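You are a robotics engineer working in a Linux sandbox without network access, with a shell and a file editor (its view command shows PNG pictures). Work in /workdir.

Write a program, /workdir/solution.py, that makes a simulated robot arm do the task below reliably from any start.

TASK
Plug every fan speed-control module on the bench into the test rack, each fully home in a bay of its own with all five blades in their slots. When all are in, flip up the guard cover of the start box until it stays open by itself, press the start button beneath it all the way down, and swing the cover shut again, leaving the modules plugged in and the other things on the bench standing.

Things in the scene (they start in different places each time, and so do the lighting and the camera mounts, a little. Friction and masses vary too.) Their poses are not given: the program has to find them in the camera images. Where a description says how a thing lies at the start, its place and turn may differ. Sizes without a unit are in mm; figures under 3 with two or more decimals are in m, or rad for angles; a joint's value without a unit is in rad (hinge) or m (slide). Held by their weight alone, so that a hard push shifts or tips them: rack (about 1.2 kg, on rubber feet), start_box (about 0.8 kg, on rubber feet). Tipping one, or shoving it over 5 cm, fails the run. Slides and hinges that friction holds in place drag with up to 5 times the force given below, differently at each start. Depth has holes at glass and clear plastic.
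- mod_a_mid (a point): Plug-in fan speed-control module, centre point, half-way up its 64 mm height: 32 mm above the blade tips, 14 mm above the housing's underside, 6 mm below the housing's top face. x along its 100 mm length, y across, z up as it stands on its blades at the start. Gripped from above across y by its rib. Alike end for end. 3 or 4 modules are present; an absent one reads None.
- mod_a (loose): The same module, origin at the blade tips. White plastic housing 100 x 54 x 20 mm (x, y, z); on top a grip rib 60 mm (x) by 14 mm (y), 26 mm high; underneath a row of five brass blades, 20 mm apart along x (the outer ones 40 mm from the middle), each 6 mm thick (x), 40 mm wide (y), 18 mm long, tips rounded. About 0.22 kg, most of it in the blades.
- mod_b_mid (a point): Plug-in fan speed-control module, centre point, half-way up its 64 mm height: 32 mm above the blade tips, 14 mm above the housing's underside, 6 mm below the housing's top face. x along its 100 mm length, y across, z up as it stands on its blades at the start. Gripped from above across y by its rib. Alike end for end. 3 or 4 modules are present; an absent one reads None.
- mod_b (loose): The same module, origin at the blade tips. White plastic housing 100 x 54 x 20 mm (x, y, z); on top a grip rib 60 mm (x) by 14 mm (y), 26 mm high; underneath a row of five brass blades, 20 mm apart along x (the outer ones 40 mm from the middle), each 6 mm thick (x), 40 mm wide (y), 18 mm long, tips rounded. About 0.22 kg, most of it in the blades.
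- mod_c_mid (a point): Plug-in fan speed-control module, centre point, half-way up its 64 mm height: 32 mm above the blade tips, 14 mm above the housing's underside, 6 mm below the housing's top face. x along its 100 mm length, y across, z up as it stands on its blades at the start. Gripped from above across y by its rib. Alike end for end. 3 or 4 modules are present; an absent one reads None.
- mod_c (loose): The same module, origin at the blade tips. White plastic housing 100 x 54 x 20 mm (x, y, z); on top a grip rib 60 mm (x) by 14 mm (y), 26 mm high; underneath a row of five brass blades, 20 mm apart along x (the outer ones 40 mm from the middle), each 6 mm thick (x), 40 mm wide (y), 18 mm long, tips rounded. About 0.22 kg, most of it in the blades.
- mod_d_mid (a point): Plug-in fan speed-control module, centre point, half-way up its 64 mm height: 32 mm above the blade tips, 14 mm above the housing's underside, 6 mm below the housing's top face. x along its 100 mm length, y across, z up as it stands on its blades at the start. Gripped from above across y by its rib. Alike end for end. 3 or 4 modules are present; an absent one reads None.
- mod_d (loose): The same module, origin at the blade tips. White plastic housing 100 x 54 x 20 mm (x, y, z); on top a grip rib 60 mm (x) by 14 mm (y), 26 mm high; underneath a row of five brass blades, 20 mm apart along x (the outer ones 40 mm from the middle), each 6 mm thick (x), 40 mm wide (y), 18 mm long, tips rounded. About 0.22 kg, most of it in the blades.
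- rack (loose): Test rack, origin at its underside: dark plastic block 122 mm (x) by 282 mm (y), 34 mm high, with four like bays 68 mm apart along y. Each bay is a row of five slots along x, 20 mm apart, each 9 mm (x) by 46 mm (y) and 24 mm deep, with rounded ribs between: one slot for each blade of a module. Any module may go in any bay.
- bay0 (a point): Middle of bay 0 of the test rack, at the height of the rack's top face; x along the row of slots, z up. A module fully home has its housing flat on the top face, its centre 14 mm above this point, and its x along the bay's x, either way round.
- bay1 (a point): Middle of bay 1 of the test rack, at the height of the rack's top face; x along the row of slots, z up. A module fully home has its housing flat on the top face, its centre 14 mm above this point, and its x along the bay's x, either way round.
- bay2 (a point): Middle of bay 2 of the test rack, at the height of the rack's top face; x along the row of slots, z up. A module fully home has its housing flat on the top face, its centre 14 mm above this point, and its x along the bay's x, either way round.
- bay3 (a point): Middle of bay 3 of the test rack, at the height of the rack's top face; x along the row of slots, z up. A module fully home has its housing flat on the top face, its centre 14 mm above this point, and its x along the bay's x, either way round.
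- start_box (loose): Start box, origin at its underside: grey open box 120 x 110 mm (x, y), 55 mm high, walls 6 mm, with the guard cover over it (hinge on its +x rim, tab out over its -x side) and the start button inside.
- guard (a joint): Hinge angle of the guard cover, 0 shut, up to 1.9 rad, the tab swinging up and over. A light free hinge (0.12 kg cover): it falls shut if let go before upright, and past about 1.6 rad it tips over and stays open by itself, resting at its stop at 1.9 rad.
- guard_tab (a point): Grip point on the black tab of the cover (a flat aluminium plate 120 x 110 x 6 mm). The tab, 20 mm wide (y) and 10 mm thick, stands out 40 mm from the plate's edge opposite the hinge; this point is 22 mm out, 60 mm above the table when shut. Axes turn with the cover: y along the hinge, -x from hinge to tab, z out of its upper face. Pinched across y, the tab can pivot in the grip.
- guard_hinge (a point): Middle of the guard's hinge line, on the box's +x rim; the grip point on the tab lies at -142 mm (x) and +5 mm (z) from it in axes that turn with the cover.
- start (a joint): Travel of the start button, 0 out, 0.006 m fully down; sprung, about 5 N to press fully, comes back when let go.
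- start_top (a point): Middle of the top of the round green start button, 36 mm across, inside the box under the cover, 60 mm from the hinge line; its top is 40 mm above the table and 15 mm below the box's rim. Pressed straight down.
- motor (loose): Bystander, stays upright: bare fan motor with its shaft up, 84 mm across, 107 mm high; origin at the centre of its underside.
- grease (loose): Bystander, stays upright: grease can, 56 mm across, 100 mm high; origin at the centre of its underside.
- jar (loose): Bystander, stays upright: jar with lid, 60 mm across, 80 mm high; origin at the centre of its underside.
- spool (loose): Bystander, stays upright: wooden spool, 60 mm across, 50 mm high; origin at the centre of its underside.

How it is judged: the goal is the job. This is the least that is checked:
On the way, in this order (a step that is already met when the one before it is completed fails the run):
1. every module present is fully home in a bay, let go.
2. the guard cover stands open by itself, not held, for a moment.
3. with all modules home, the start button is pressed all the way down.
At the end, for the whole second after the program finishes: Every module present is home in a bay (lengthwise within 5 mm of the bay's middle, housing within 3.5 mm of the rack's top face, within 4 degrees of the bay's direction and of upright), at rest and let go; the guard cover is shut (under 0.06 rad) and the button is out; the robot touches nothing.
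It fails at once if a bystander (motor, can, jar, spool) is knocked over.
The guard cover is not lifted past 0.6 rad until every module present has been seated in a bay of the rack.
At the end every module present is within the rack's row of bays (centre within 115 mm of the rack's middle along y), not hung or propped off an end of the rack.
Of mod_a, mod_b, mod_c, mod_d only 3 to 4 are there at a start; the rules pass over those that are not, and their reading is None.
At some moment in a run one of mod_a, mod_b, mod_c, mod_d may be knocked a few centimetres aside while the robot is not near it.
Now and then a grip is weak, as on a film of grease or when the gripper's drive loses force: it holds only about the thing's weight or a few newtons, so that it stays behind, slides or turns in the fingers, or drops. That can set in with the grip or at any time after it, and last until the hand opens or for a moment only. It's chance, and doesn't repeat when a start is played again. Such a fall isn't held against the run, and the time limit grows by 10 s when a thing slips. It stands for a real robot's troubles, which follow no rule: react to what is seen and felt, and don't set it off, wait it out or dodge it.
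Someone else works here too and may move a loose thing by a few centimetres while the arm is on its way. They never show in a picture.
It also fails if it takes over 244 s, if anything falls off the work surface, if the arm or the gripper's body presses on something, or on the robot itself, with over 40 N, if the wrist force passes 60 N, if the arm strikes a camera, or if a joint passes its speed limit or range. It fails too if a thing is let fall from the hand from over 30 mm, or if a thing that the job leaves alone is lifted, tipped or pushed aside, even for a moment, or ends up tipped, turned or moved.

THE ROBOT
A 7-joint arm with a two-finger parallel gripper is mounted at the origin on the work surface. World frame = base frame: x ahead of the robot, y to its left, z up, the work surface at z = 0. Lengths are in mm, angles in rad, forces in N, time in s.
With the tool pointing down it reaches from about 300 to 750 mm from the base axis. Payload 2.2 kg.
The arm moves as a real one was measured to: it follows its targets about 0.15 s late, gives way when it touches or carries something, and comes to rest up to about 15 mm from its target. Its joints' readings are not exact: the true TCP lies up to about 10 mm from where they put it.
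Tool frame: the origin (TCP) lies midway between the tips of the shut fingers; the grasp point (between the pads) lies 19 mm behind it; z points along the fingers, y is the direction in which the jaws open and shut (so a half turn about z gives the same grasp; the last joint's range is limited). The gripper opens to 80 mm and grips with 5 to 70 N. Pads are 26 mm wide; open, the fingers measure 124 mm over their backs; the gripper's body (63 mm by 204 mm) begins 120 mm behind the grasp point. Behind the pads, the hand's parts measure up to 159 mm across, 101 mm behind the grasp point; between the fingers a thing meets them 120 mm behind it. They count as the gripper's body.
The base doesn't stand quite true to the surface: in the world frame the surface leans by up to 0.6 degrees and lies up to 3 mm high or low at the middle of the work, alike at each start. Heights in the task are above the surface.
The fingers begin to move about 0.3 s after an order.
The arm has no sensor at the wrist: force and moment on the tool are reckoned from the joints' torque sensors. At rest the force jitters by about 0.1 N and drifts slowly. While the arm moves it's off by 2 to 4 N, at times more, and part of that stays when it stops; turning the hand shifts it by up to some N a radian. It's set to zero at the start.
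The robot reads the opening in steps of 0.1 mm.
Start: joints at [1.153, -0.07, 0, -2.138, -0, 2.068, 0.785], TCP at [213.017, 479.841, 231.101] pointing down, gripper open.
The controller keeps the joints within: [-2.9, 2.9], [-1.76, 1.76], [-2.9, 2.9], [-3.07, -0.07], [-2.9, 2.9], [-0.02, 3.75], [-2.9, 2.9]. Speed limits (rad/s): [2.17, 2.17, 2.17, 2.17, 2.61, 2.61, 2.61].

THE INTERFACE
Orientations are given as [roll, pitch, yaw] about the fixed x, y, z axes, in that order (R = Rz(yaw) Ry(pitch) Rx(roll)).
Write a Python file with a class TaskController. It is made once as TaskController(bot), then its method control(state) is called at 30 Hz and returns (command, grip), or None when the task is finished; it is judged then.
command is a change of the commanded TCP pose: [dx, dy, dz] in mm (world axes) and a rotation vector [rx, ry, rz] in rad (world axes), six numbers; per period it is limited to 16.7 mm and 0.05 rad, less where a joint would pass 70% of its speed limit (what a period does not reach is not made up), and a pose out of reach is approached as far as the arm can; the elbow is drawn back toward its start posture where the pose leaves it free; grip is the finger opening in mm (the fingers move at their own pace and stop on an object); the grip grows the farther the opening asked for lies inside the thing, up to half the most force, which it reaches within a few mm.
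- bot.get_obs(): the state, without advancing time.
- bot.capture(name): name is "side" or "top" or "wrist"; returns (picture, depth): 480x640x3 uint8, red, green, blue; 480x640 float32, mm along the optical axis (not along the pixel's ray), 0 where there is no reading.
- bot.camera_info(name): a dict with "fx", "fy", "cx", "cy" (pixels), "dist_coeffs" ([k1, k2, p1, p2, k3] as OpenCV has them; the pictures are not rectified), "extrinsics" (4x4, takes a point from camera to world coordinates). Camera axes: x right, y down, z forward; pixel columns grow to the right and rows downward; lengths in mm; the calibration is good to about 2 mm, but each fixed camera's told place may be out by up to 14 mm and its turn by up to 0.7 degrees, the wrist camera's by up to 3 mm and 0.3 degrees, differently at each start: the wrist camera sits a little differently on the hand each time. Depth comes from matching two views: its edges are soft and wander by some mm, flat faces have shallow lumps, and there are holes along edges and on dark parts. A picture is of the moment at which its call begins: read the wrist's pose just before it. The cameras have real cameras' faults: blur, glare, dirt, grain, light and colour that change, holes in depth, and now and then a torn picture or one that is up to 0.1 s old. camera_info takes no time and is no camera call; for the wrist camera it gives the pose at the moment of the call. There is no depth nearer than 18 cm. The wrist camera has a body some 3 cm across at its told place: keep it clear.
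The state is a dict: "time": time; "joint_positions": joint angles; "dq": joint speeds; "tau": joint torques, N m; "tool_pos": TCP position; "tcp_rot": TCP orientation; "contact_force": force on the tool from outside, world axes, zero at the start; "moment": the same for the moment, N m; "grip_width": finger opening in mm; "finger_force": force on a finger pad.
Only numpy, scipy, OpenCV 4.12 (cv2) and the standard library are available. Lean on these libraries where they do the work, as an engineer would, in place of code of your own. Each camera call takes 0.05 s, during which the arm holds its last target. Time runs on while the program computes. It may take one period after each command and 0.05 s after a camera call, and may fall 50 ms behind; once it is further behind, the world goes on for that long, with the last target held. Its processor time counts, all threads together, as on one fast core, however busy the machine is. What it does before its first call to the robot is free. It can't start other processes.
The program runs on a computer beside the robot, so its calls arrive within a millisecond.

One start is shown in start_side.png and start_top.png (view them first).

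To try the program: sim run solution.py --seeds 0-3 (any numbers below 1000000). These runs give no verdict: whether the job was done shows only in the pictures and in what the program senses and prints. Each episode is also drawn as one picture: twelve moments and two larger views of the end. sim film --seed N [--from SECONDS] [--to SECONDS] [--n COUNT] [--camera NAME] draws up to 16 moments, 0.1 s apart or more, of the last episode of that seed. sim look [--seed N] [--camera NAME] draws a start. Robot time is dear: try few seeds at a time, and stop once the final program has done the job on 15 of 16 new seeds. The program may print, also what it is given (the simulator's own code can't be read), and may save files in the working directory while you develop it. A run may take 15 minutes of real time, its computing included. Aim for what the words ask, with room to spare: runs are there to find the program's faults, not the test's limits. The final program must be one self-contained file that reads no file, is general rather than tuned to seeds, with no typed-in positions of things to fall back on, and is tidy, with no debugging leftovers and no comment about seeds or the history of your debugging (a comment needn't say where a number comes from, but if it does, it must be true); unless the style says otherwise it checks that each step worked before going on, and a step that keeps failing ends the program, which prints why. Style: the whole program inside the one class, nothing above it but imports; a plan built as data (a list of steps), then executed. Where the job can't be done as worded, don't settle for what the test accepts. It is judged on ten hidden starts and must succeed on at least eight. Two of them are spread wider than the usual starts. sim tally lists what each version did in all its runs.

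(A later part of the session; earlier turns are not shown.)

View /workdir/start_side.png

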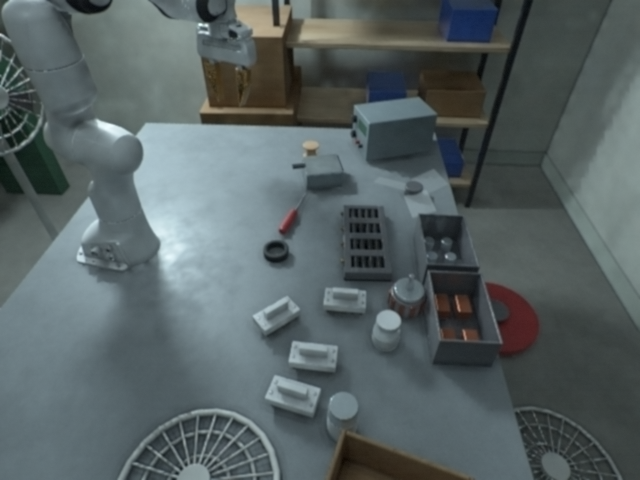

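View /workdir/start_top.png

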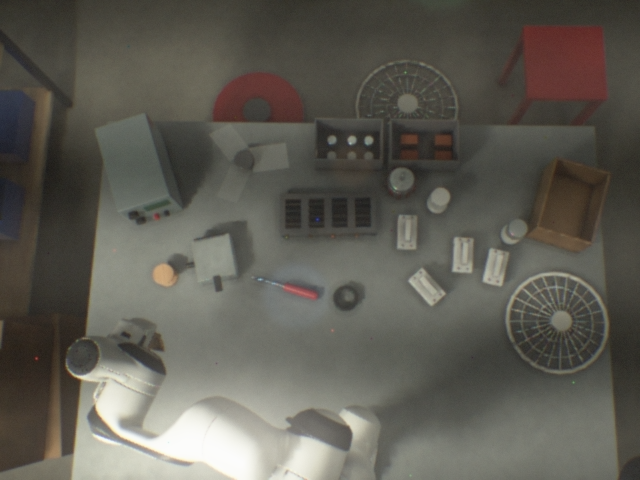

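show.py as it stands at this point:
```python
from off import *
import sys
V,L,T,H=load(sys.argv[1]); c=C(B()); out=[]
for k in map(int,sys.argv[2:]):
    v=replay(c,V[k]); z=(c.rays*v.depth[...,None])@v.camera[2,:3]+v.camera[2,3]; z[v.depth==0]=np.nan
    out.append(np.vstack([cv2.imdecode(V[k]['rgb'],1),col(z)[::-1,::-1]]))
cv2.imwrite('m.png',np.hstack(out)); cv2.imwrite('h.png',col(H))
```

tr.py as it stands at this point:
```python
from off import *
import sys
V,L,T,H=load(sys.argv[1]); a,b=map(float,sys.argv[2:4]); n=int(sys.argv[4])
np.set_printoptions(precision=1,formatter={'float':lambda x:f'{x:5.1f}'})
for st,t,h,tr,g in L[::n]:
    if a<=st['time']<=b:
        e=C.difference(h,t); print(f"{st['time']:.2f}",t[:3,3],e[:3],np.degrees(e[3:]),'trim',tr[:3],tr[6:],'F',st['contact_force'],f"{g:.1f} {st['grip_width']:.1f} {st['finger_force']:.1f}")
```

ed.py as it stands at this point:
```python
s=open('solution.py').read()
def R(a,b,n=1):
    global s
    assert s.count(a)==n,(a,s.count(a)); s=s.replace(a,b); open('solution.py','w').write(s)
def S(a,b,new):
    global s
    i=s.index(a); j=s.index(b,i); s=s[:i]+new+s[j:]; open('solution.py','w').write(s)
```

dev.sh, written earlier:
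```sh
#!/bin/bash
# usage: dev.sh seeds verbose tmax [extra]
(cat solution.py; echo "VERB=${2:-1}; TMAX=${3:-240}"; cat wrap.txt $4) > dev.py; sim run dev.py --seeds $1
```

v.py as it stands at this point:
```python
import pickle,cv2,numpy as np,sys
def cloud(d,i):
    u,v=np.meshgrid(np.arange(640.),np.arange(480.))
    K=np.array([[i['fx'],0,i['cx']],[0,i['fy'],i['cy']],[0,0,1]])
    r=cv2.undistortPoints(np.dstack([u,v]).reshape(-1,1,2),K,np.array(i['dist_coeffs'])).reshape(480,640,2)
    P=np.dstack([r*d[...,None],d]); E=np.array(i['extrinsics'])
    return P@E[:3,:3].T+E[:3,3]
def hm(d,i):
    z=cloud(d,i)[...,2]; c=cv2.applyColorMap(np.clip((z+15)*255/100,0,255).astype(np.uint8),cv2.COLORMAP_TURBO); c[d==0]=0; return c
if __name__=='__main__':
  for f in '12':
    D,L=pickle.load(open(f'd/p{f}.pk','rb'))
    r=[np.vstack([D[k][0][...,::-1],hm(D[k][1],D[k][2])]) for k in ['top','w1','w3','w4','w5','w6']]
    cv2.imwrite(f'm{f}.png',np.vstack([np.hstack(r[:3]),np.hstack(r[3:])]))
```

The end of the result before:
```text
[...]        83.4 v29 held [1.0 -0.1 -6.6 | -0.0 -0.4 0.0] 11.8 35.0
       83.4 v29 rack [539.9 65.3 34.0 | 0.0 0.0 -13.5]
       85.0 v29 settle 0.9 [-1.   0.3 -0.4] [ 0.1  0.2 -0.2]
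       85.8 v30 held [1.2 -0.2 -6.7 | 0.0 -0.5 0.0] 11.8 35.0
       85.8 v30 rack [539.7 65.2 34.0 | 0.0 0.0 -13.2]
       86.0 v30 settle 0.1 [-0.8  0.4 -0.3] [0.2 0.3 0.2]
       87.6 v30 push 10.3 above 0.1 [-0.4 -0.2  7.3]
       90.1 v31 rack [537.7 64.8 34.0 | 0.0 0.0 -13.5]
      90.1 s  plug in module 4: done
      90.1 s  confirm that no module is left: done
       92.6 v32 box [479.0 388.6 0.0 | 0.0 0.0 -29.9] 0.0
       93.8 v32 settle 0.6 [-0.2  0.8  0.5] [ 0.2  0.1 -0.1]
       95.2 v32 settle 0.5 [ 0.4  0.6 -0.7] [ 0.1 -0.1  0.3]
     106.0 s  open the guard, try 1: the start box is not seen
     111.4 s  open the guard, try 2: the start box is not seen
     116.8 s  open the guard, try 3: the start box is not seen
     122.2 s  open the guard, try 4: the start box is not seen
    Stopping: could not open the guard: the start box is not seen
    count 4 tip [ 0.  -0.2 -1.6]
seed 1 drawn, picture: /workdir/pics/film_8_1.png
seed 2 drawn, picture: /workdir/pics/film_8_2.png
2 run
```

```bash
cd /workdir; sed -i "s/{int(time.time()\*100)%10000000}/{int(time.time())%100000}_{os.urandom(2).hex()}/; s/^import pickle,/import os, pickle,/" wrap.txt; ls -la d; python3 - <<'E'
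import pickle,re,io
b=open('d/r1853395.pk','rb').read(); out=open('d/fix.pk','wb'); n=0
for m in re.finditer(rb'\x80\x04\x95.{8}\x8c\x01[VLH]\x94',b,re.S):
    try:
        k,x=pickle.loads(b[m.start():m.start()+2500000])
    except Exception as e: continue
    pickle.dump((k,x),out)
    if k=='V': print(n,round(x['state']['time'],1),x['box'] is not None and int(x['box'][0,3]),end=' | '); n+=1
E
```

View /workdir/pics/film_8_1.png

```text
total 167336
drwxr-xr-x 2 agent agent     4096 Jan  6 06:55 .
drwxr-xr-x 4 agent agent     4096 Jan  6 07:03 ..
-rw-r--r-- 1 agent agent 28761695 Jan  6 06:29 old669.pk
-rw-r--r-- 1 agent agent 54088124 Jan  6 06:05 p1.pk
-rw-r--r-- 1 agent agent 54088124 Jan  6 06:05 p2.pk
-rw-r--r-- 1 agent agent 34395728 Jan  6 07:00 r1853395.pk
0 2.1 False | 1 4.2 False | 2 6.3 False | 3 18.3 485 | 4 21.1 485 | 5 24.6 485 | 6 27.5 485 | 7 30.3 485 | 8 35.3 485 | 9 37.7 485 | 10 39.0 485 | 11 43.6 485 | 12 46.4 485 | 13 52.9 485 | 14 55.6 485 | 15 58.9 485 | 16 62.1 485 | 17 65.1 485 | 18 67.8 485 | 19 72.6 485 | 20 75.3 485 | 21 77.7 485 | 22 80.9 485 | 23 83.4 485 | 24 85.8 485 | 25 90.1 485 | 26 92.6 485 | 27 106.0 478 | 28 109.2 478 | 29 111.4 478 | 30 114.7 478 | 31 116.8 478 | 32 120.1 478 | 33 122.2 478 | 34 125.5 478 |
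```

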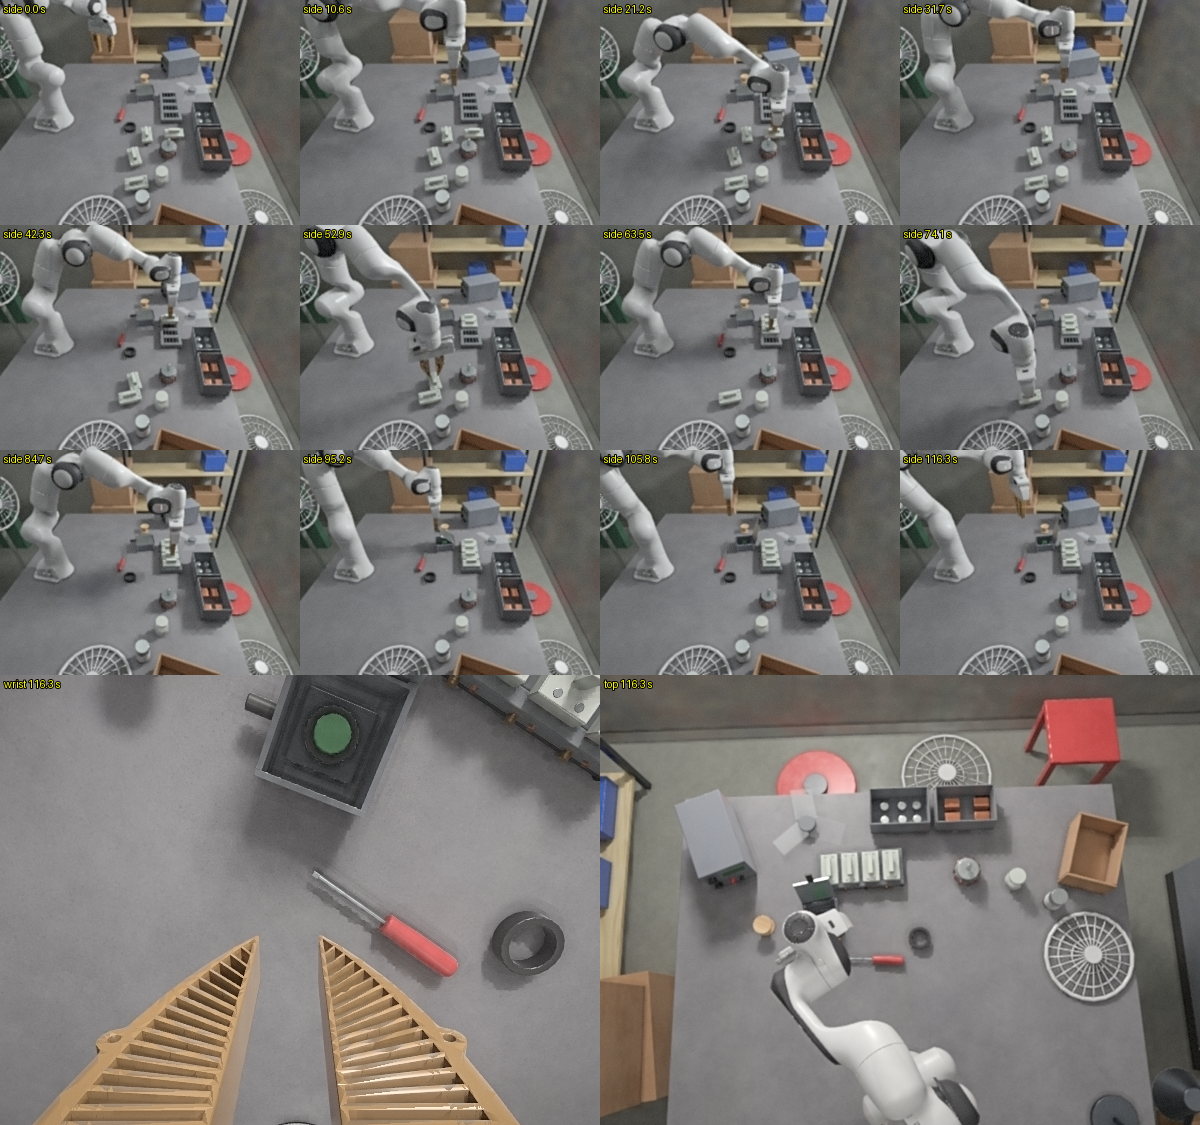

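```bash
cd /workdir; python3 show.py d/fix.pk 26 27 23; python3 tr.py d/fix.pk 95 105 6; python3 tr.py d/fix.pk 22.5 24.6 2;python3 tr.py d/fix.pk 30.5 34 3
```

View /workdir/m.png

```text
95.02 [404.5 431.7  48.6] [  0.9  -2.1   0.6] [ -0.4  -0.2   0.2] trim [  0.3   0.9   3.7] [  0.6   1.0  -0.5  -1.0   0.3   1.0   0.5] F [ -1.2  -0.9   1.6] 44.0 44.0 0.0
95.22 [404.5 431.7  48.6] [ -0.1  -0.9   0.6] [ -0.2  -0.0  -0.2] trim [  0.2   1.2   3.5] [  0.2   1.0  -0.1  -1.0   1.0   1.0  -0.2] F [ -1.1  -0.5   1.0] 44.0 44.0 0.0
95.42 [404.5 431.7  48.6] [ -1.2   0.1   0.7] [  0.1   0.3  -0.6] trim [  0.3   1.2   3.4] [  0.2   1.0  -0.1  -1.0   0.5   1.0  -1.0] F [ -1.3  -0.3   0.8] 20.0 44.0 0.0
95.62 [404.5 431.7  48.6] [ -0.7  -0.2   0.6] [  0.0   0.2  -0.2] trim [  0.5   1.2   3.3] [  0.3   1.0  -0.2  -1.0  -0.3   1.0  -1.0] F [ -1.3  -0.6   0.2] 20.0 40.6 0.0
95.82 [404.5 431.7  48.6] [  0.1  -0.4   0.6] [ -0.0   0.0   0.0] trim [  0.6   1.3   3.1] [  0.5   1.0  -0.3  -1.0  -0.5   1.0  -0.8] F [ -1.5   0.7  -0.5] 20.0 22.4 0.9
96.02 [404.5 431.7  48.6] [  0.7   0.6   0.8] [  0.0  -0.2   0.1] trim [  0.5   1.2   3.0] [  0.3   1.0  -0.2  -1.0  -0.2   0.8  -1.0] F [ -1.8   0.1  -0.1] 20.0 20.0 0.5
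96.22 [404.5 431.7  48.6] [  0.7   0.6   0.8] [ -0.0  -0.3   0.2] trim [  0.3   1.0   2.8] [  0.0   1.0  -0.0  -1.0   0.4   0.6  -1.0] F [ -1.3   0.2   0.2] 19.6 20.0 0.6
96.42 [404.5 431.7  48.6] [  0.5   0.6   0.8] [  0.1  -0.1   0.1] trim [  0.2   0.9   2.7] [ -0.1   1.0   0.0  -1.0   0.7   0.4  -0.9] F [ -0.5  -0.1   0.2] 19.2 19.9 0.8
96.62 [404.5 431.7  48.6] [  0.5   0.6   0.7] [  0.2   0.0  -0.0] trim [  0.1   0.8   2.5] [  0.2   1.0  -0.2  -1.0   0.2   0.2  -0.4] F [ -0.9  -0.4   0.4] 18.8 19.5 2.4
96.82 [404.5 431.7  48.6] [  0.5   0.5   0.6] [  0.1  -0.1   0.0] trim [  0.0   0.7   2.4] [  0.4   1.0  -0.2  -1.0  -0.1  -0.0  -0.2] F [ -1.1  -0.1   0.0] 18.4 19.3 4.4
97.02 [404.5 431.7  48.6] [  0.5   0.5   0.6] [  0.0  -0.2   0.1] trim [ -0.1   0.6   2.3] [  0.3   1.0  -0.2  -1.0   0.2  -0.2  -0.3] F [ -1.2   0.1   0.2] 18.0 18.9 6.4
97.22 [404.5 431.7  48.6] [  0.5   0.5   0.5] [  0.0  -0.1   0.0] trim [ -0.2   0.5   2.1] [  0.1   1.0  -0.1  -1.0   0.6  -0.4  -0.5] F [ -1.0   0.0   0.3] 17.6 18.5 8.4
97.42 [404.5 431.7  48.6] [  0.4   0.5   0.5] [  0.1  -0.0  -0.2] trim [ -0.3   0.4   2.0] [  0.0   1.0  -0.0  -1.0   0.6  -0.5  -0.8] F [ -0.7  -0.3   0.4] 17.2 18.1 11.1
97.62 [404.5 431.7  48.6] [  0.4   0.5   0.5] [  0.1  -0.0  -0.1] trim [ -0.4   0.3   1.9] [  0.1   1.0  -0.0  -1.0   0.3  -0.7  -1.0] F [ -0.7  -0.1   0.6] 17.1 17.9 17.1
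97.82 [404.5 431.7  48.8] [  0.4   0.5   0.3] [  0.1  -0.1   0.1] trim [ -0.5   0.2   1.8] [  0.2   0.9  -0.1  -1.0   0.3  -1.0  -0.8] F [ -1.0  -0.2   1.1] 17.1 17.8 25.1
98.02 [404.6 431.6  50.8] [  0.4   0.5  -1.7] [  0.0  -0.1   0.1] trim [ -0.5   0.1   1.8] [  0.0  -1.0   0.0  -0.8   0.6  -1.0  -1.0] F [ -1.1  -0.2   1.6] 17.1 17.8 25.3
98.22 [404.9 431.5  55.0] [  0.2   0.8  -5.5] [  0.2  -0.0   0.0] trim [ -0.6   0.0   1.9] [ -0.3  -1.0   0.2  -0.2   1.0  -1.0  -1.0] F [ -2.1  -1.8  -0.7] 17.1 17.8 25.3
98.42 [405.4 431.2  61.3] [ -0.2   1.0  -8.8] [  0.3   0.1  -0.0] trim [ -0.7  -0.1   2.3] [ -0.7  -1.0   0.2   0.9   1.0  -1.0  -1.0] F [ -1.4  -0.9  -1.9] 17.1 17.8 25.3
98.62 [406.5 430.6  69.4] [ -0.8   1.3 -10.0] [  0.3   0.2   0.0] trim [ -0.7  -0.1   2.6] [ -1.0  -1.0   0.2   1.0   1.0  -1.0  -1.0] F [ -1.9  -1.1  -2.8] 17.1 17.8 25.3
98.82 [408.2 429.6  79.0] [ -1.6   1.6 -11.4] [  0.2   0.2  -0.0] trim [ -0.7  -0.2   2.8] [ -1.0  -1.0  -0.0   1.0   1.0  -1.0  -1.0] F [ -1.9  -0.9  -2.5] 17.1 17.8 25.3
99.02 [411.0 428.0  89.8] [ -2.8   2.1 -12.8] [  0.2   0.3  -0.0] trim [ -0.7  -0.2   2.9] [ -1.0  -1.0  -0.5   1.0   1.0  -1.0  -1.0] F [ -2.1  -1.2  -2.9] 17.1 17.8 25.4
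99.22 [414.8 425.8 101.5] [ -4.1   2.7 -13.3] [  0.1   0.3  -0.0] trim [ -0.6  -0.3   3.1] [ -1.0  -1.0  -1.0   1.0   1.0  -1.0  -1.0] F [ -1.9   0.5  -2.9] 17.1 17.8 25.5
99.42 [420.0 422.8 113.7] [ -5.4   3.3 -13.2] [  0.1   0.2  -0.0] trim [ -0.6  -0.3   3.2] [ -1.0  -1.0  -1.0   1.0   1.0  -1.0  -1.0] F [ -2.8  -1.2  -2.8] 17.1 17.8 25.6
99.62 [426.5 419.0 126.0] [ -7.0   4.0 -13.2] [  0.0   0.1  -0.0] trim [ -0.6  -0.3   3.3] [ -1.0  -1.0  -1.0   1.0   1.0  -1.0  -1.0] F [ -3.1  -0.7  -3.9] 17.1 17.8 25.9
99.82 [434.5 414.4 138.1] [ -8.6   4.7 -12.7] [  0.0   0.1  -0.0] trim [ -0.5  -0.3   3.4] [ -1.0  -1.0  -1.0   1.0   1.0  -1.0  -1.0] F [ -3.6   0.4  -3.5] 17.1 17.8 26.2
100.02 [443.7 409.1 149.4] [-10.1   5.5 -11.8] [  0.0   0.1  -0.1] trim [ -0.5  -0.4   3.5] [ -1.0  -1.0  -1.0   1.0   1.0  -1.0  -1.0] F [ -3.1   0.1  -3.5] 17.1 17.8 26.4
100.22 [454.2 403.1 159.7] [-11.5   6.1 -10.6] [  0.1   0.2  -0.1] trim [ -0.4  -0.4   3.5] [ -1.0  -1.0  -1.0   1.0   1.0  -1.0  -1.0] F [ -4.2  -0.9  -3.9] 17.1 17.8 26.6
100.42 [465.5 396.5 168.6] [-12.8   6.7  -9.1] [  0.1   0.2  -0.1] trim [ -0.3  -0.4   3.6] [ -1.0  -0.7  -1.0   1.0   1.0  -1.0  -1.0] F [ -3.2   0.3  -2.1] 17.1 17.8 26.6
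100.62 [477.6 389.6 176.0] [-13.6   7.1  -7.2] [  0.2   0.2  -0.1] trim [ -0.2  -0.4   3.6] [ -1.0   1.0  -1.0   1.0   1.0  -1.0  -1.0] F [ -2.6   0.8  -4.1] 17.1 17.8 26.6
100.82 [490.0 382.5 181.8] [-14.1   6.6  -5.6] [  0.2   0.1  -0.2] trim [ -0.1  -0.5   3.6] [ -1.0   1.0  -1.0   1.0   1.0  -1.0  -1.0] F [ -3.2   1.2  -2.5] 17.1 17.8 26.4
101.02 [502.4 375.3 185.9] [-15.0   6.7  -4.0] [  0.2   0.3  -0.3] trim [ -0.0  -0.5   3.7] [ -1.0   1.0  -1.0   1.0   1.0  -1.0  -1.0] F [ -4.4   0.3  -2.8] 17.1 17.8 26.2
101.22 [514.5 368.3 188.4] [-15.0   6.5  -1.8] [  0.2   0.3  -0.3] trim [  0.1  -0.5   3.7] [ -1.0   1.0  -1.0   1.0   1.0  -1.0  -1.0] F [ -4.8   0.9  -2.0] 17.1 17.8 26.0
101.42 [525.9 361.7 189.6] [-14.6   6.2   0.3] [  0.2   0.3  -0.3] trim [  0.3  -0.5   3.6] [ -1.0   1.0  -1.0   1.0   1.0  -1.0  -1.0] F [ -3.2   0.6  -1.4] 17.1 17.8 25.8
101.62 [536.5 355.7 189.6] [-13.6   5.6   2.2] [  0.2   0.3  -0.3] trim [  0.4  -0.6   3.6] [ -1.0   1.0  -1.0   1.0   1.0  -1.0  -1.0] F [ -3.6   0.3   0.4] 17.1 17.8 25.8
101.82 [545.8 350.3 188.7] [-12.3   4.8   3.7] [  0.2   0.3  -0.2] trim [  0.6  -0.6   3.5] [ -1.0   1.0  -1.0   1.0   1.0  -1.0  -1.0] F [ -4.1   0.2   2.6] 17.1 17.8 25.8
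102.02 [553.8 345.7 187.3] [-10.7   3.8   4.8] [  0.1   0.2  -0.2] trim [  0.9  -0.6   3.3] [ -1.0   1.0  -1.0   1.0   1.0  -1.0  -1.0] F [ -3.7  -0.5   1.3] 17.1 17.8 25.8
102.22 [560.2 342.0 185.8] [ -8.8   2.8   5.4] [  0.1   0.2  -0.2] trim [  1.1  -0.6   3.0] [ -1.0   1.0  -1.0   1.0   1.0  -1.0  -1.0] F [ -4.4  -0.4   2.8] 17.1 17.8 25.8
102.42 [564.9 339.3 184.4] [ -6.7   1.7   5.6] [  0.1   0.2  -0.2] trim [  1.4  -0.5   2.7] [ -1.0   1.0  -1.0   1.0   1.0  -0.7  -1.0] F [ -3.8  -0.4   3.3] 17.1 17.8 25.9
102.62 [567.9 337.6 183.4] [ -4.3   0.4   5.3] [  0.1   0.1  -0.2] trim [  1.6  -0.4   2.1] [ -1.0   1.0  -1.0   1.0   1.0  -0.1  -1.0] F [ -3.7  -2.2   4.7] 17.1 17.8 25.9
102.82 [568.9 337.0 183.0] [ -2.0  -0.9   4.8] [  0.1   0.1  -0.2] trim [  1.9  -0.3   1.4] [ -1.0   1.0  -1.0   1.0   0.9   0.8  -1.0] F [ -4.7  -3.2   4.9] 17.1 17.8 26.0
103.02 [568.9 337.0 183.0] [ -0.6  -1.6   4.3] [  0.1   0.1  -0.2] trim [  2.0   0.0   0.6] [ -0.8   1.0  -0.9   1.0   0.6   1.0  -1.0] F [ -4.6  -3.9   5.0] 17.1 17.8 26.0
103.22 [568.9 337.0 183.0] [ -0.6  -1.5   4.3] [  0.1   0.1  -0.2] trim [  2.2   0.3  -0.3] [ -0.5   1.0  -0.8   1.0   0.3   1.0  -0.9] F [ -4.6  -4.0   5.7] 17.1 17.8 26.0
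103.42 [568.9 337.0 183.0] [ -0.5  -1.5   4.3] [  0.1   0.1  -0.2] trim [  2.3   0.6  -1.2] [ -0.3   1.0  -0.7   0.9  -0.0   1.0  -0.9] F [ -4.4  -4.2   6.4] 44.0 17.8 26.0
103.62 [568.9 337.0 183.0] [ -0.5  -1.7   3.5] [  0.0   0.1  -0.2] trim [  2.4   1.0  -2.0] [ -0.1   1.0  -0.6   0.8  -0.3   1.0  -0.8] F [ -2.4  -2.1   0.7] 44.0 21.2 0.0
103.82 [568.9 337.0 183.0] [  0.2  -0.4  -5.1] [ -0.2   0.3  -0.0] trim [  2.5   1.1  -1.6] [  0.1   0.5  -0.6   0.7  -0.6   0.9  -0.7] F [ -1.5  -0.3  -1.0] 44.0 40.1 0.0
104.02 [568.9 337.0 183.0] [  1.9   0.1  -4.7] [ -0.2   0.1   0.1] trim [  2.2   1.2  -0.6] [  0.2  -1.0  -0.6   0.1  -0.4   0.5  -0.5] F [ -1.4  -0.7  -0.5] 44.0 44.0 0.0
104.22 [568.9 337.0 195.5] [  2.2   0.7 -15.9] [ -0.1  -0.0   0.1] trim [  1.9   1.1   0.1] [  0.2  -1.0  -0.6   1.0  -0.4  -1.0  -0.5] F [ -1.3  -0.3  -1.0] 44.0 44.0 0.0
104.42 [568.9 337.0 225.9] [  4.0   2.2 -32.2] [  0.0  -0.3   0.2] trim [  1.8   1.1   0.2] [  0.4  -1.0  -0.8   1.0  -0.8  -1.0  -0.6] F [ -1.4  -0.5  -2.2] 44.0 44.0 0.0
104.62 [568.9 337.0 243.0] [  4.3   1.5 -14.3] [  0.0  -0.7   0.2] trim [  1.8   1.0   0.2] [  0.4  -1.0  -0.9   1.0  -1.0  -1.0  -0.7] F [ -0.6  -0.5  -0.9] 44.0 44.0 0.0
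104.82 [550.8 347.4 243.8] [ 20.3  -9.5   2.3] [  0.0  -0.7   0.3] trim [  1.7   1.0   0.2] [  1.0  -1.0   1.0  -1.0  -1.0   1.0   1.0] F [ -1.8  -2.7   0.2] 44.0 44.0 0.0
22.53 [403.0 -194.5  43.4] [ -0.8   0.6  -1.5] [  0.1   0.2  -0.1] trim [  0.3  -1.0   1.9] [  0.7  -0.1   0.3  -1.0   1.0   1.0  -1.0] F [  0.1  -1.8   0.1] 30.0 30.0 0.0
22.60 [403.0 -194.5  43.4] [ -0.7   0.5  -1.5] [  0.1   0.2  -0.1] trim [  0.4  -1.1   2.0] [  0.7  -0.2   0.3  -1.0   1.0   1.0  -1.0] F [ -0.1  -2.0   0.0] 30.0 30.0 0.0
22.67 [403.0 -194.5  43.4] [ -0.7   0.4  -1.5] [  0.1   0.2  -0.1] trim [  0.4  -1.1   2.1] [  0.6  -0.4   0.3  -1.0   1.0   1.0  -1.0] F [ -0.1  -1.8  -0.0] 30.0 30.0 0.0
22.73 [403.0 -194.5  43.4] [ -0.6   0.4  -1.5] [  0.1   0.2  -0.1] trim [  0.5  -1.1   2.2] [  0.6  -0.6   0.3  -1.0   1.0   1.0  -1.0] F [ -0.1  -1.8   0.2] 0.0 30.0 0.0
22.80 [403.0 -194.5  43.4] [ -0.6   0.4  -1.4] [  0.1   0.1  -0.1] trim [  0.5  -1.2   2.3] [  0.6  -0.7   0.3  -1.0   1.0   0.9  -1.0] F [ -0.1  -1.9   0.2] 0.0 30.0 0.0
22.87 [403.0 -194.5  43.4] [ -0.4   0.3  -1.1] [  0.0   0.1  -0.1] trim [  0.5  -1.2   2.4] [  0.6  -0.9   0.3  -1.0   1.0   0.9  -1.0] F [  0.1  -1.7   0.0] 0.0 30.0 0.0
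22.93 [403.0 -194.5  43.4] [ -0.2   0.2  -0.7] [  0.0   0.1  -0.1] trim [  0.5  -1.2   2.5] [  0.6  -1.0   0.3  -1.0   1.0   0.9  -1.0] F [ -0.0  -1.7   0.3] 0.0 30.0 0.0
23.00 [403.0 -194.5  43.4] [  0.1   0.0  -0.2] [  0.0  -0.0  -0.1] trim [  0.5  -1.2   2.5] [  0.6  -1.0   0.3  -1.0   1.0   0.9  -1.0] F [ -0.3  -1.5   0.4] 0.0 30.0 0.0
23.07 [403.0 -194.5  43.4] [  0.4  -0.1   0.3] [ -0.0  -0.1  -0.1] trim [  0.5  -1.2   2.5] [  0.6  -1.0   0.3  -1.0   1.0   0.8  -1.0] F [ -0.5  -1.5   0.5] 0.0 26.6 0.0
23.13 [403.0 -194.5  43.4] [  0.7  -0.2   0.7] [ -0.0  -0.1  -0.1] trim [  0.5  -1.2   2.4] [  0.6  -0.9   0.3  -1.0   1.0   0.8  -1.0] F [ -0.7  -1.7   0.8] 0.0 20.8 0.0
23.20 [403.0 -194.5  43.4] [  0.8  -0.2   1.0] [ -0.0  -0.1  -0.1] trim [  0.4  -1.2   2.4] [  0.6  -0.9   0.3  -1.0   0.9   0.8  -1.0] F [ -1.4  -0.8   1.5] 0.0 14.2 0.5
23.27 [403.0 -194.5  43.4] [  0.7  -0.2   0.9] [ -0.0  -0.1  -0.1] trim [  0.4  -1.2   2.3] [  0.6  -0.8   0.3  -1.0   0.9   0.8  -1.0] F [ -0.5  -1.5   0.6] 0.0 11.8 35.0
23.33 [403.0 -194.5  43.6] [  0.7  -0.2   0.7] [ -0.0  -0.1  -0.1] trim [  0.3  -1.1   2.2] [  0.6  -1.0   0.2  -1.0   0.8   0.4  -1.0] F [ -0.5  -1.5   0.8] 0.0 11.8 35.0
23.40 [403.0 -194.5  45.3] [  0.7  -0.2  -1.0] [ -0.0  -0.1  -0.1] trim [  0.3  -1.1   2.2] [  0.6  -1.0   0.2  -0.8   0.5  -1.0  -0.8] F [ -0.6  -1.4   0.7] 0.0 11.8 35.0
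23.47 [403.0 -194.5  48.6] [  0.8  -0.2  -4.2] [ -0.0  -0.1  -0.1] trim [  0.2  -1.1   2.1] [  0.5  -1.0   0.1  -0.5  -0.2  -1.0  -0.4] F [ -0.6  -1.6   0.4] 0.0 11.8 35.0
23.53 [403.0 -194.5  53.0] [  0.8  -0.2  -8.6] [ -0.0  -0.2  -0.1] trim [  0.2  -1.1   2.1] [  0.5  -1.0   0.0  -0.1  -1.0  -1.0   0.2] F [ -0.6  -1.5  -1.2] 0.0 11.8 35.0
23.60 [403.0 -194.5  58.4] [  0.7  -0.2 -13.7] [ -0.0  -0.1  -0.1] trim [  0.2  -1.1   2.1] [  0.5  -1.0  -0.1   0.4  -1.0  -1.0   0.9] F [ -0.9  -1.5  -1.9] 0.0 11.8 35.0
23.67 [403.0 -194.5  64.4] [  0.5  -0.0 -18.3] [  0.0  -0.1  -0.1] trim [  0.2  -1.1   2.2] [  0.4  -1.0  -0.2   1.0  -1.0  -1.0   1.0] F [ -0.9  -1.3  -2.6] 0.0 11.8 35.0
23.73 [403.0 -194.5  70.9] [  0.7  -0.0 -21.4] [  0.0  -0.1  -0.1] trim [  0.2  -1.1   2.3] [  0.4  -1.0  -0.3   1.0  -1.0  -1.0   1.0] F [ -1.0  -1.7  -3.1] 0.0 11.8 35.0
23.80 [403.0 -194.5  77.5] [  1.6  -0.3 -22.5] [  0.1  -0.1  -0.1] trim [  0.2  -1.1   2.3] [  0.3  -1.0  -0.4   1.0  -1.0  -1.0   1.0] F [ -1.3  -2.1  -1.9] 0.0 11.8 35.0
23.87 [403.0 -194.5  83.9] [  2.9  -0.8 -22.0] [  0.1  -0.2  -0.1] trim [  0.1  -1.1   2.3] [  0.2  -1.0  -0.4   1.0  -1.0  -1.0   1.0] F [  1.0  -1.6  -1.1] 0.0 11.8 35.0
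23.93 [403.0 -194.5  90.0] [  3.7  -1.2 -20.5] [  0.1  -0.2  -0.1] trim [  0.1  -1.1   2.4] [  0.1  -1.0  -0.4   1.0  -1.0  -1.0   1.0] F [ -0.0  -0.3  -2.4] 0.0 11.8 35.0
24.00 [403.0 -194.5  95.4] [  3.9  -1.3 -18.3] [  0.2  -0.3  -0.1] trim [  0.1  -1.1   2.4] [  0.0  -1.0  -0.4   1.0  -1.0  -1.0   1.0] F [  0.2  -0.2  -2.6] 0.0 11.8 35.0
24.07 [403.0 -194.5  99.8] [  3.6  -1.2 -15.7] [  0.2  -0.3  -0.1] trim [  0.1  -1.1   2.4] [ -0.1  -1.0  -0.4   1.0  -1.0  -1.0   1.0] F [  0.2  -1.1  -1.3] 0.0 11.8 35.0
24.13 [403.0 -194.5 103.0] [  3.0  -1.0 -12.5] [  0.2  -0.3  -0.1] trim [  0.1  -1.1   2.4] [ -0.1  -1.0  -0.3   1.0  -1.0  -1.0   1.0] F [  0.4  -1.1  -1.6] 0.0 11.8 35.0
24.20 [403.0 -194.5 104.8] [  2.5  -0.7  -8.7] [  0.2  -0.3  -0.1] trim [  0.0  -1.0   2.5] [ -0.2  -1.0  -0.3   1.0  -1.0  -1.0   1.0] F [  0.6  -1.1  -2.1] 0.0 11.8 35.0
24.27 [403.0 -194.5 105.0] [  1.9  -0.5  -4.4] [  0.2  -0.3  -0.0] trim [ -0.0  -1.0   2.5] [ -0.2  -1.0  -0.3   1.0  -1.0  -1.0   1.0] F [  0.2  -1.0  -2.2] 0.0 11.8 35.0
24.33 [403.0 -194.5 105.0] [  1.4  -0.3  -1.2] [  0.2  -0.3  -0.0] trim [ -0.1  -1.0   2.5] [ -0.2  -1.0  -0.2   1.0  -1.0  -1.0   1.0] F [  0.1  -1.5  -1.8] 0.0 11.8 35.0
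24.40 [403.0 -194.5 105.0] [  1.0  -0.1   0.6] [  0.2  -0.3  -0.0] trim [ -0.1  -1.0   2.5] [ -0.2  -1.0  -0.1   1.0  -1.0  -1.0   1.0] F [  0.1  -2.0  -2.1] 0.0 11.8 35.0
24.47 [403.0 -194.5 105.0] [  0.7  -0.0   1.0] [  0.2  -0.3  -0.0] trim [ -0.2  -1.0   2.4] [ -0.3  -0.9  -0.0   1.0  -1.0  -1.0   1.0] F [  0.2  -1.7  -2.0] 0.0 11.8 35.0
24.53 [403.0 -194.5 105.0] [  0.4   0.1   0.9] [  0.2  -0.2   0.0] trim [ -0.2  -1.0   2.3] [ -0.3  -0.8   0.1   1.0  -1.0  -1.0   1.0] F [  0.1  -1.8  -2.2] 0.0 11.8 35.0
30.53 [562.3 167.4  83.4] [  0.5  -0.1   0.5] [ -0.0  -0.1  -0.1] trim [  1.7  -0.1   5.9] [ -0.3   1.0   1.0   0.5   0.9   0.7  -1.0] F [ -1.9  -2.3  -1.8] 0.0 11.8 35.0
30.63 [562.3 167.4  80.9] [  1.1   0.3   3.5] [  0.1  -0.1  -0.1] trim [  1.6  -0.1   5.8] [ -0.2   1.0   0.9  -0.2   0.6   1.0  -0.8] F [ -1.9  -2.3  -1.4] 0.0 11.8 35.0
30.73 [562.3 167.4  78.4] [  1.1   0.1   5.9] [  0.0  -0.1  -0.1] trim [  1.6  -0.1   5.8] [ -0.1   1.0   0.8  -0.9   0.3   1.0  -0.6] F [ -1.9  -2.2  -1.7] 0.0 11.8 35.0
30.83 [562.3 167.4  75.9] [  0.7  -0.2   7.3] [ -0.0  -0.0  -0.0] trim [  1.5  -0.1   5.7] [ -0.1   1.0   0.7  -1.0   0.2   1.0  -0.5] F [ -1.4  -2.0  -1.5] 0.0 11.8 35.0
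30.93 [562.3 167.4  73.4] [ -0.2  -0.5   7.3] [ -0.1   0.1  -0.0] trim [  1.5  -0.1   5.7] [ -0.1   1.0   0.7  -1.0   0.2   1.0  -0.5] F [ -1.4  -2.6  -1.1] 0.0 11.8 35.0
31.03 [562.3 167.4  70.9] [ -0.7  -0.7   6.6] [ -0.1   0.1  -0.0] trim [  1.5  -0.1   5.7] [ -0.1   1.0   0.7  -1.0   0.2   1.0  -0.5] F [ -1.4  -2.0  -1.5] 0.0 11.8 35.0
31.13 [562.3 167.4  68.4] [ -0.7  -0.7   6.2] [ -0.2   0.1  -0.0] trim [  1.5  -0.1   5.7] [ -0.1   1.0   0.7  -1.0   0.2   1.0  -0.5] F [ -1.5  -1.9  -1.5] 0.0 11.8 35.0
31.23 [562.3 167.4  65.9] [ -0.6  -0.8   6.2] [ -0.2   0.1  -0.0] trim [  1.5  -0.1   5.7] [ -0.1   1.0   0.7  -1.0   0.2   1.0  -0.5] F [ -1.3  -1.7  -1.7] 0.0 11.8 35.0
31.33 [562.3 167.4  63.4] [ -0.5  -0.8   6.3] [ -0.2   0.1  -0.0] trim [  1.5  -0.1   5.7] [ -0.1   1.0   0.7  -1.0   0.2   1.0  -0.5] F [ -0.6  -1.6  -1.7] 0.0 11.8 35.0
31.43 [562.3 167.4  60.9] [ -0.5  -0.8   6.4] [ -0.2   0.1  -0.0] trim [  1.5  -0.1   5.7] [ -0.1   1.0   0.7  -1.0   0.2   1.0  -0.5] F [ -0.9  -0.8  -1.6] 0.0 11.8 35.0
31.53 [562.3 167.4  58.4] [ -0.5  -0.8   6.4] [ -0.2   0.1  -0.0] trim [  1.5  -0.1   5.7] [ -0.1   1.0   0.7  -1.0   0.2   1.0  -0.5] F [ -0.6  -0.4  -2.4] 0.0 11.8 35.0
31.63 [562.3 167.4  55.9] [ -0.6  -0.8   6.4] [ -0.2   0.1  -0.0] trim [  1.5  -0.1   5.7] [ -0.1   1.0   0.7  -1.0   0.2   1.0  -0.5] F [ -1.0  -0.3  -2.1] 0.0 11.8 35.0
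31.73 [562.3 167.4  53.4] [ -0.4  -0.8   7.1] [ -0.2   0.1  -0.0] trim [  1.5  -0.1   5.7] [ -0.1   1.0   0.7  -1.0   0.2   1.0  -0.5] F [ -2.0  -0.8   1.9] 0.0 11.8 35.0
31.83 [562.3 167.4  50.9] [ -0.1  -0.8   9.6] [ -0.2  -0.0   0.0] trim [  1.5  -0.1   5.7] [ -0.1   1.0   0.7  -1.0   0.2   1.0  -0.5] F [ -2.5  -0.9   3.7] 0.0 11.8 35.0
31.93 [562.3 167.4  49.3] [ -0.1  -0.8  11.2] [ -0.2  -0.0   0.0] trim [  1.5  -0.1   5.7] [ -0.1   1.0   0.7  -1.0   0.2   1.0  -0.5] F [ -3.1  -0.9   6.2] 0.0 11.8 35.0
32.03 [562.3 167.4  48.5] [ -0.1  -0.8  11.9] [ -0.2  -0.0   0.0] trim [  1.5  -0.1   5.7] [ -0.1   1.0   0.7  -1.0   0.2   1.0  -0.5] F [ -3.8  -0.9   8.0] 0.0 11.8 35.0
32.13 [562.3 167.4  48.5] [ -0.1  -0.8  11.9] [ -0.2  -0.0   0.0] trim [  1.5  -0.1   5.7] [ -0.1   1.0   0.7  -1.0   0.2   1.0  -0.5] F [ -4.1  -1.1   9.2] 0.0 11.8 35.0
32.23 [562.3 167.4  48.5] [ -0.1  -0.8  11.9] [ -0.2  -0.1   0.0] trim [  1.5  -0.1   5.7] [ -0.1   1.0   0.7  -1.0   0.2   1.0  -0.5] F [ -4.1  -1.0   9.4] 0.0 11.8 35.0
32.33 [562.3 167.4  48.5] [ -0.1  -0.8  11.9] [ -0.3  -0.1   0.0] trim [  1.5  -0.1   5.7] [ -0.1   1.0   0.7  -1.0   0.2   1.0  -0.5] F [ -4.2  -1.0   9.7] 30.0 11.8 35.0
32.43 [562.3 167.4  48.5] [ -0.1  -0.8  11.9] [ -0.3  -0.1   0.1] trim [  1.5  -0.1   5.7] [ -0.1   1.0   0.7  -1.0   0.2   1.0  -0.5] F [ -4.6  -1.0   9.9] 30.0 11.8 35.0
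32.53 [562.3 167.4  48.5] [ -0.1  -0.8  11.8] [ -0.3  -0.1   0.0] trim [  1.5  -0.1   5.7] [ -0.1   1.0   0.7  -1.0   0.2   1.0  -0.5] F [ -4.6  -1.1  10.1] 30.0 11.8 35.0
32.63 [562.3 167.4  48.5] [ -0.0  -0.8  11.7] [ -0.3  -0.1   0.0] trim [  1.5  -0.1   5.7] [ -0.1   1.0   0.7  -1.0   0.2   1.0  -0.5] F [ -4.0  -0.8   8.8] 30.0 13.2 9.3
32.73 [562.3 167.4  48.5] [ -0.3  -1.0   8.9] [ -0.3  -0.1   0.0] trim [  1.5  -0.1   5.7] [ -0.1   1.0   0.7  -1.0   0.2   1.0  -0.5] F [ -1.8  -0.3   0.6] 30.0 21.2 0.0
32.83 [562.3 167.4  48.5] [  0.2  -1.2   6.8] [ -0.3  -0.2   0.0] trim [  1.5  -0.1   5.7] [ -0.1   1.0   0.7  -1.0   0.2   1.0  -0.5] F [ -3.3  -1.1   7.5] 30.0 28.5 3.4
32.93 [562.3 167.4  48.5] [  0.4  -1.3   7.1] [ -0.3  -0.3   0.0] trim [  1.5  -0.1   5.7] [ -0.1   1.0   0.7  -1.0   0.2   1.0  -0.5] F [ -2.6  -0.9   4.6] 30.0 29.7 2.0
33.03 [562.3 167.4  48.5] [  0.4  -1.3   7.1] [ -0.3  -0.3   0.0] trim [  1.5  -0.1   5.7] [ -0.1   1.0   0.7  -1.0   0.2   1.0  -0.5] F [ -2.5  -0.9   4.8] 30.0 30.0 2.2
33.13 [562.3 167.4  52.0] [  0.4  -1.4   3.5] [ -0.3  -0.3   0.0] trim [  1.5  -0.1   5.7] [ -0.1   1.0   0.7  -1.0   0.2   1.0  -0.5] F [ -2.7  -0.9   4.7] 30.0 30.0 2.2
33.23 [562.3 167.4  55.6] [  0.4  -1.4   0.0] [ -0.3  -0.3   0.0] trim [  1.5  -0.1   5.7] [ -0.1   1.0   0.7  -1.0   0.2   1.0  -0.5] F [ -2.8  -1.0   4.9] 30.0 30.0 2.2
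33.33 [562.3 167.4  60.7] [  0.6  -1.4  -4.8] [ -0.3  -0.3   0.0] trim [  1.5  -0.0   5.5] [ -0.3  -1.0   1.0  -0.2   0.9  -1.0  -1.0] F [ -2.2  -0.8   1.8] 30.0 30.0 0.6
33.43 [562.3 167.4  73.0] [  0.9  -1.0 -16.2] [ -0.2  -0.4  -0.0] trim [  1.5   0.0   5.5] [ -0.7  -1.0   1.0   1.0   1.0  -1.0  -1.0] F [ -1.3  -0.4  -0.7] 30.0 30.0 0.0
33.53 [562.3 167.4  87.6] [  2.6   0.1 -24.9] [  0.0  -0.5  -0.1] trim [  1.5   0.0   5.5] [ -1.0  -1.0   1.0   1.0   1.0  -1.0  -1.0] F [ -2.6  -0.1  -2.1] 30.0 30.0 0.0
33.63 [562.3 167.4  99.9] [  5.2   1.0 -24.0] [  0.1  -0.6  -0.1] trim [  1.4   0.0   5.5] [ -1.0  -1.0   1.0   1.0   1.0  -1.0  -1.0] F [ -1.5  -1.8  -0.7] 30.0 30.0 0.0
33.73 [562.3 167.4 105.0] [  6.6   1.2 -12.3] [  0.2  -0.7  -0.1] trim [  1.4  -0.0   5.5] [ -1.0  -1.0   1.0   1.0   1.0  -1.0  -1.0] F [ -0.5  -1.5   0.2] 30.0 30.0 0.0
33.83 [559.8 164.1 108.5] [  8.2   4.1  -1.4] [  0.2  -0.7  -0.1] trim [  1.3  -0.0   5.5] [ -1.0  -1.0   0.4  -1.0   1.0  -1.0  -1.0] F [ -1.1  -1.0   0.4] 30.0 30.0 0.0
33.93 [553.2 155.4 117.8] [ 12.8  12.0  -3.7] [  0.1  -0.6  -0.1] trim [  1.3  -0.0   5.4] [ -1.0  -1.0  -1.0  -1.0   1.0  -1.0  -1.0] F [ -1.0  -1.5  -0.5] 30.0 30.0 0.0
```

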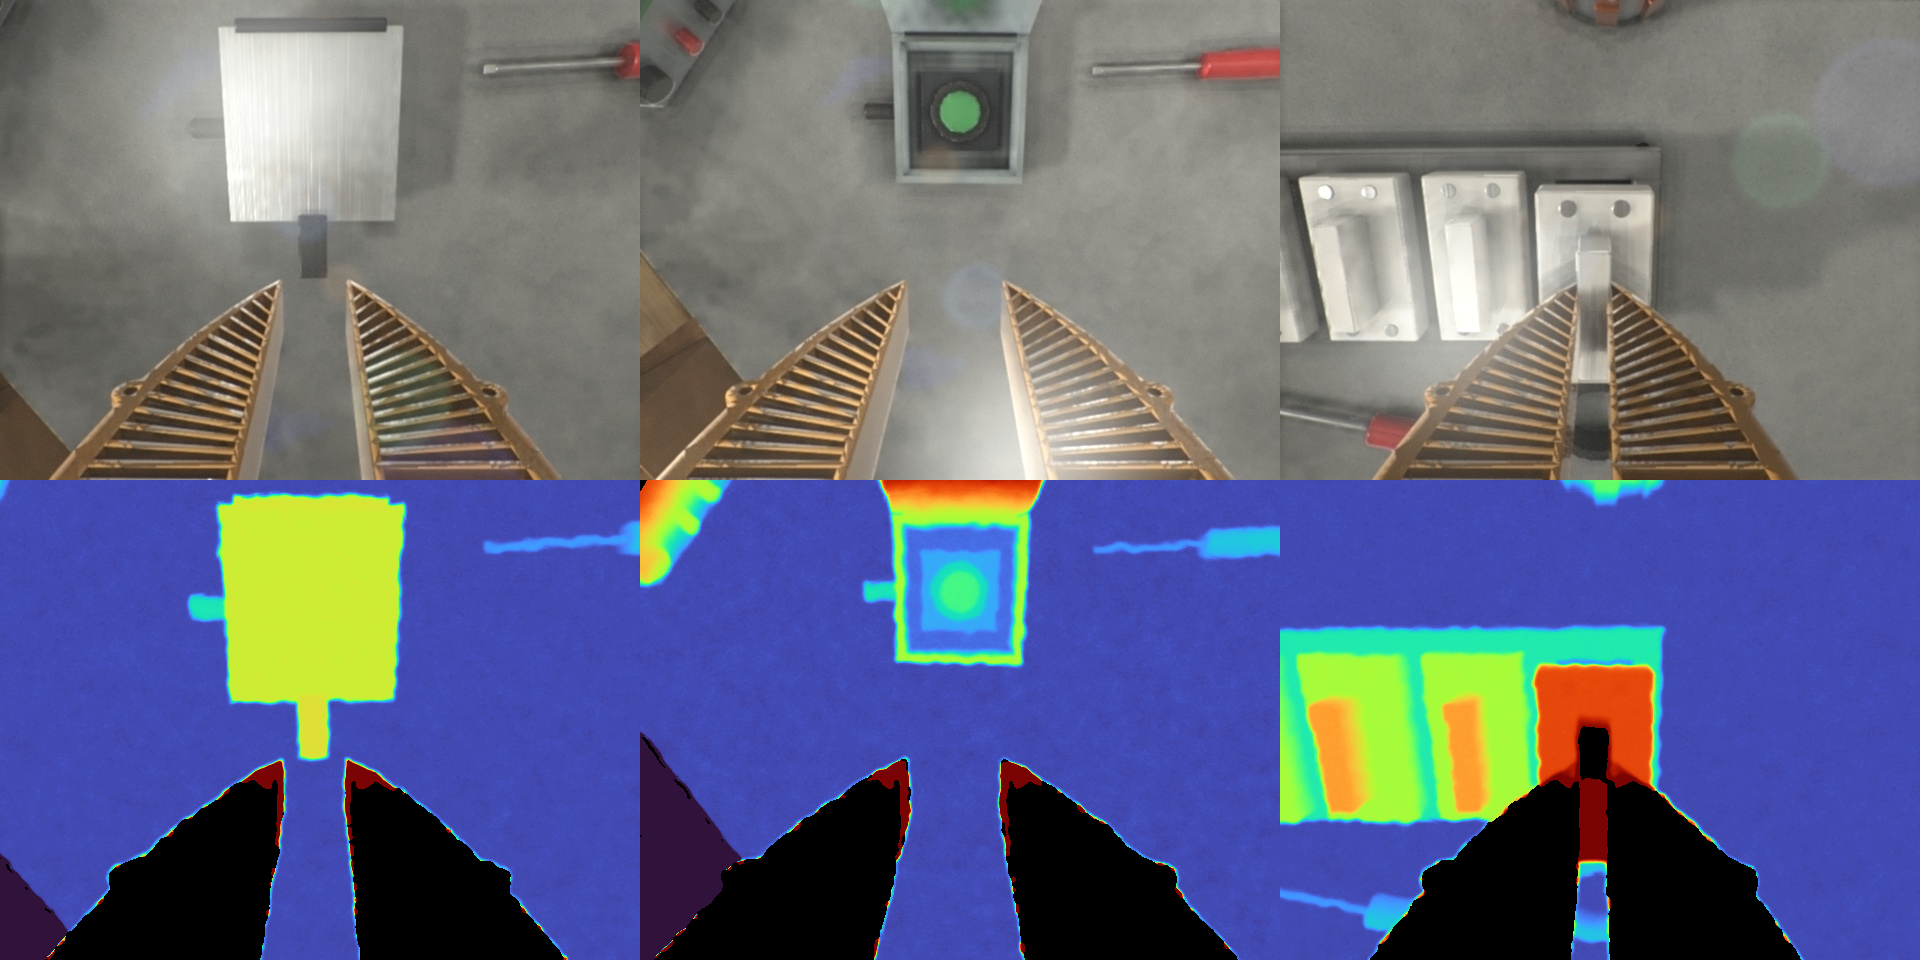

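```bash
cd /workdir; python3 - <<'E'
from ed import *
R('''            height = self.HOVER_Z + 20 if self.guard_angle < 0.3 else self.ABOVE_GUARD_Z
            yield from self.travel(self.upright(self.box, height) @ self.pose(-85))
''','''            back, height = (85, self.HOVER_Z + 20) if self.guard_angle < 0.3 else (40, self.ABOVE_GUARD_Z)
            yield from self.travel(self.box @ self.pose(-back, 0, height))
''')
R("(z > 112) & (z < 160)","(z > 88) & (z < 160)")
R("self.pinch(self.TAB_WIDTH, 12.0)","self.pinch(self.TAB_WIDTH, 7.0)")
R("yield from self.set_grip(width)\n","yield from self.set_grip(width - 0.5)\n")
E
rm d/r1853395.pk; ./dev.sh 3-4 1 240 | grep -vE ' (held|settle|rack) '
```

```text
seed 3: ran (135.57 s, 1.5 s of it while the program computed)
  peaks (forces smoothed over 0.04 s; joint_speed as a share of its limit): {'wrist_N': 14.9, 'joint_speed': 0.55}; upsets: ['mod_a was moved 25 mm at 6.9 s', 'mod_d knocked at 29.9 s']
  printed:
    d/r19142_57e9.pk
      14.1 s  survey the bench: done
       17.9 v7 mod [681.4 -105.3 37.8 | -0.1 -0.0 75.3] [682.2 -103.7 38.2 | 0.0 0.0 73.4]
      23.2 s  plug in module 1, try 1: the module slipped out of the fingers
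       29.8 v11 mod [676.2 -116.9 37.9 | 0.0 0.1 78.7] [677.3 -115.7 38.2 | 0.0 0.0 76.7]
       40.2 v15 push 10.4 above -0.6 [-0.5 -0.5  6.2]
      42.6 s  plug in module 1: done
       45.5 v17 mod [522.2 -222.9 37.8 | 0.0 -0.0 -86.2] [522.7 -222.7 38.2 | 0.0 0.0 -88.2]
       58.0 v21 push 10.6 above -0.5 [-1.1 -0.5  7.9]
      61.0 s  plug in module 2: done
       64.5 v23 mod [375.8 -272.2 38.1 | -0.1 0.0 78.7] [374.1 -272.0 38.1 | 0.0 0.0 77.3]
       78.6 v27 push 11.0 above -0.5 [-0.5 -0.   8.7]
      81.5 s  plug in module 3: done
       83.8 v29 mod [605.0 -279.1 38.3 | -0.2 -0.0 -26.6] [605.2 -280.7 38.2 | 0.0 0.0 -24.8]
       96.5 v33 push 10.7 above -0.7 [-0.9  0.   7.3]
      99.0 s  plug in module 4: done
      99.0 s  confirm that no module is left: done
       101.5 v35 box [417.2 376.0 0.0 | 0.0 0.0 -15.6] 0.0
       114.0 v36 box [416.2 374.7 0.0 | 0.0 0.0 -15.6] 1.9
     114.0 s  open the guard: done
       114.5 v37 box [416.2 375.0 0.0 | 0.0 0.0 -15.4] 1.9
       118.7 v37 push 16.1 above -2.8 [ 0.1 -0.1 13.8]
     120.7 s  press start: done
       121.4 v38 box [416.5 374.4 0.0 | 0.0 0.0 -15.7] 1.9
       134.2 v39 box [417.0 374.9 0.0 | 0.0 0.0 -14.5] 0.0
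     134.2 s  shut the guard: done
    count 4 tip [0.  0.5 1.1]
seed 4: ran (123.91 s, 1.02 s of it while the program computed)
  peaks (forces smoothed over 0.04 s; joint_speed as a share of its limit): {'wrist_N': 15.18, 'joint_speed': 0.51}
  printed:
    d/r19142_dd5d.pk
      14.1 s  survey the bench: done
       18.0 v7 mod [493.9 -159.9 38.0 | 0.3 0.2 0.0] [496.2 -157.7 38.1 | 0.0 0.0 2.9]
       31.1 v12 push 10.1 above -0.5 [-0.7 -0.5 10.9]
      33.9 s  plug in module 1: done
       36.6 v14 mod [418.2 -269.3 38.0 | 0.1 -0.2 15.5] [419.3 -269.0 38.2 | 0.0 0.0 12.7]
       49.9 v18 push 10.4 above -0.6 [-0.2 -1.1  7.4]
      52.4 s  plug in module 2: done
       55.2 v20 mod [534.9 -380.6 38.2 | 0.3 0.0 -60.3] [534.8 -381.8 38.1 | 0.0 0.0 -61.2]
       67.8 v24 push 10.7 above -0.4 [-0.5 -1.   9.3]
      70.3 s  plug in module 3: done
      70.3 s  plug in module 4: done
      86.4 s  confirm that no module is left: done
       89.0 v34 box [461.8 472.9 0.0 | 0.0 0.0 8.1] 0.0
       101.7 v35 box [461.5 470.8 0.0 | 0.0 0.0 8.1] 1.9
     101.7 s  open the guard: done
       102.2 v36 box [460.6 471.7 0.0 | 0.0 0.0 8.0] 1.9
       106.8 v36 push 15.6 above 0.4 [ 0.2 -0.3 15.3]
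     108.9 s  press start: done
       109.7 v37 box [460.9 471.3 0.0 | 0.0 0.0 7.7] 1.9
       122.6 v38 box [456.0 471.0 0.0 | 0.0 0.0 8.6] 0.0
     122.6 s  shut the guard: done
    count 3 tip [ 0.   0.4 -2.1]
seed 3 drawn, picture: /workdir/pics/film_10_3.png
seed 4 drawn, picture: /workdir/pics/film_10_4.png
2 run
```

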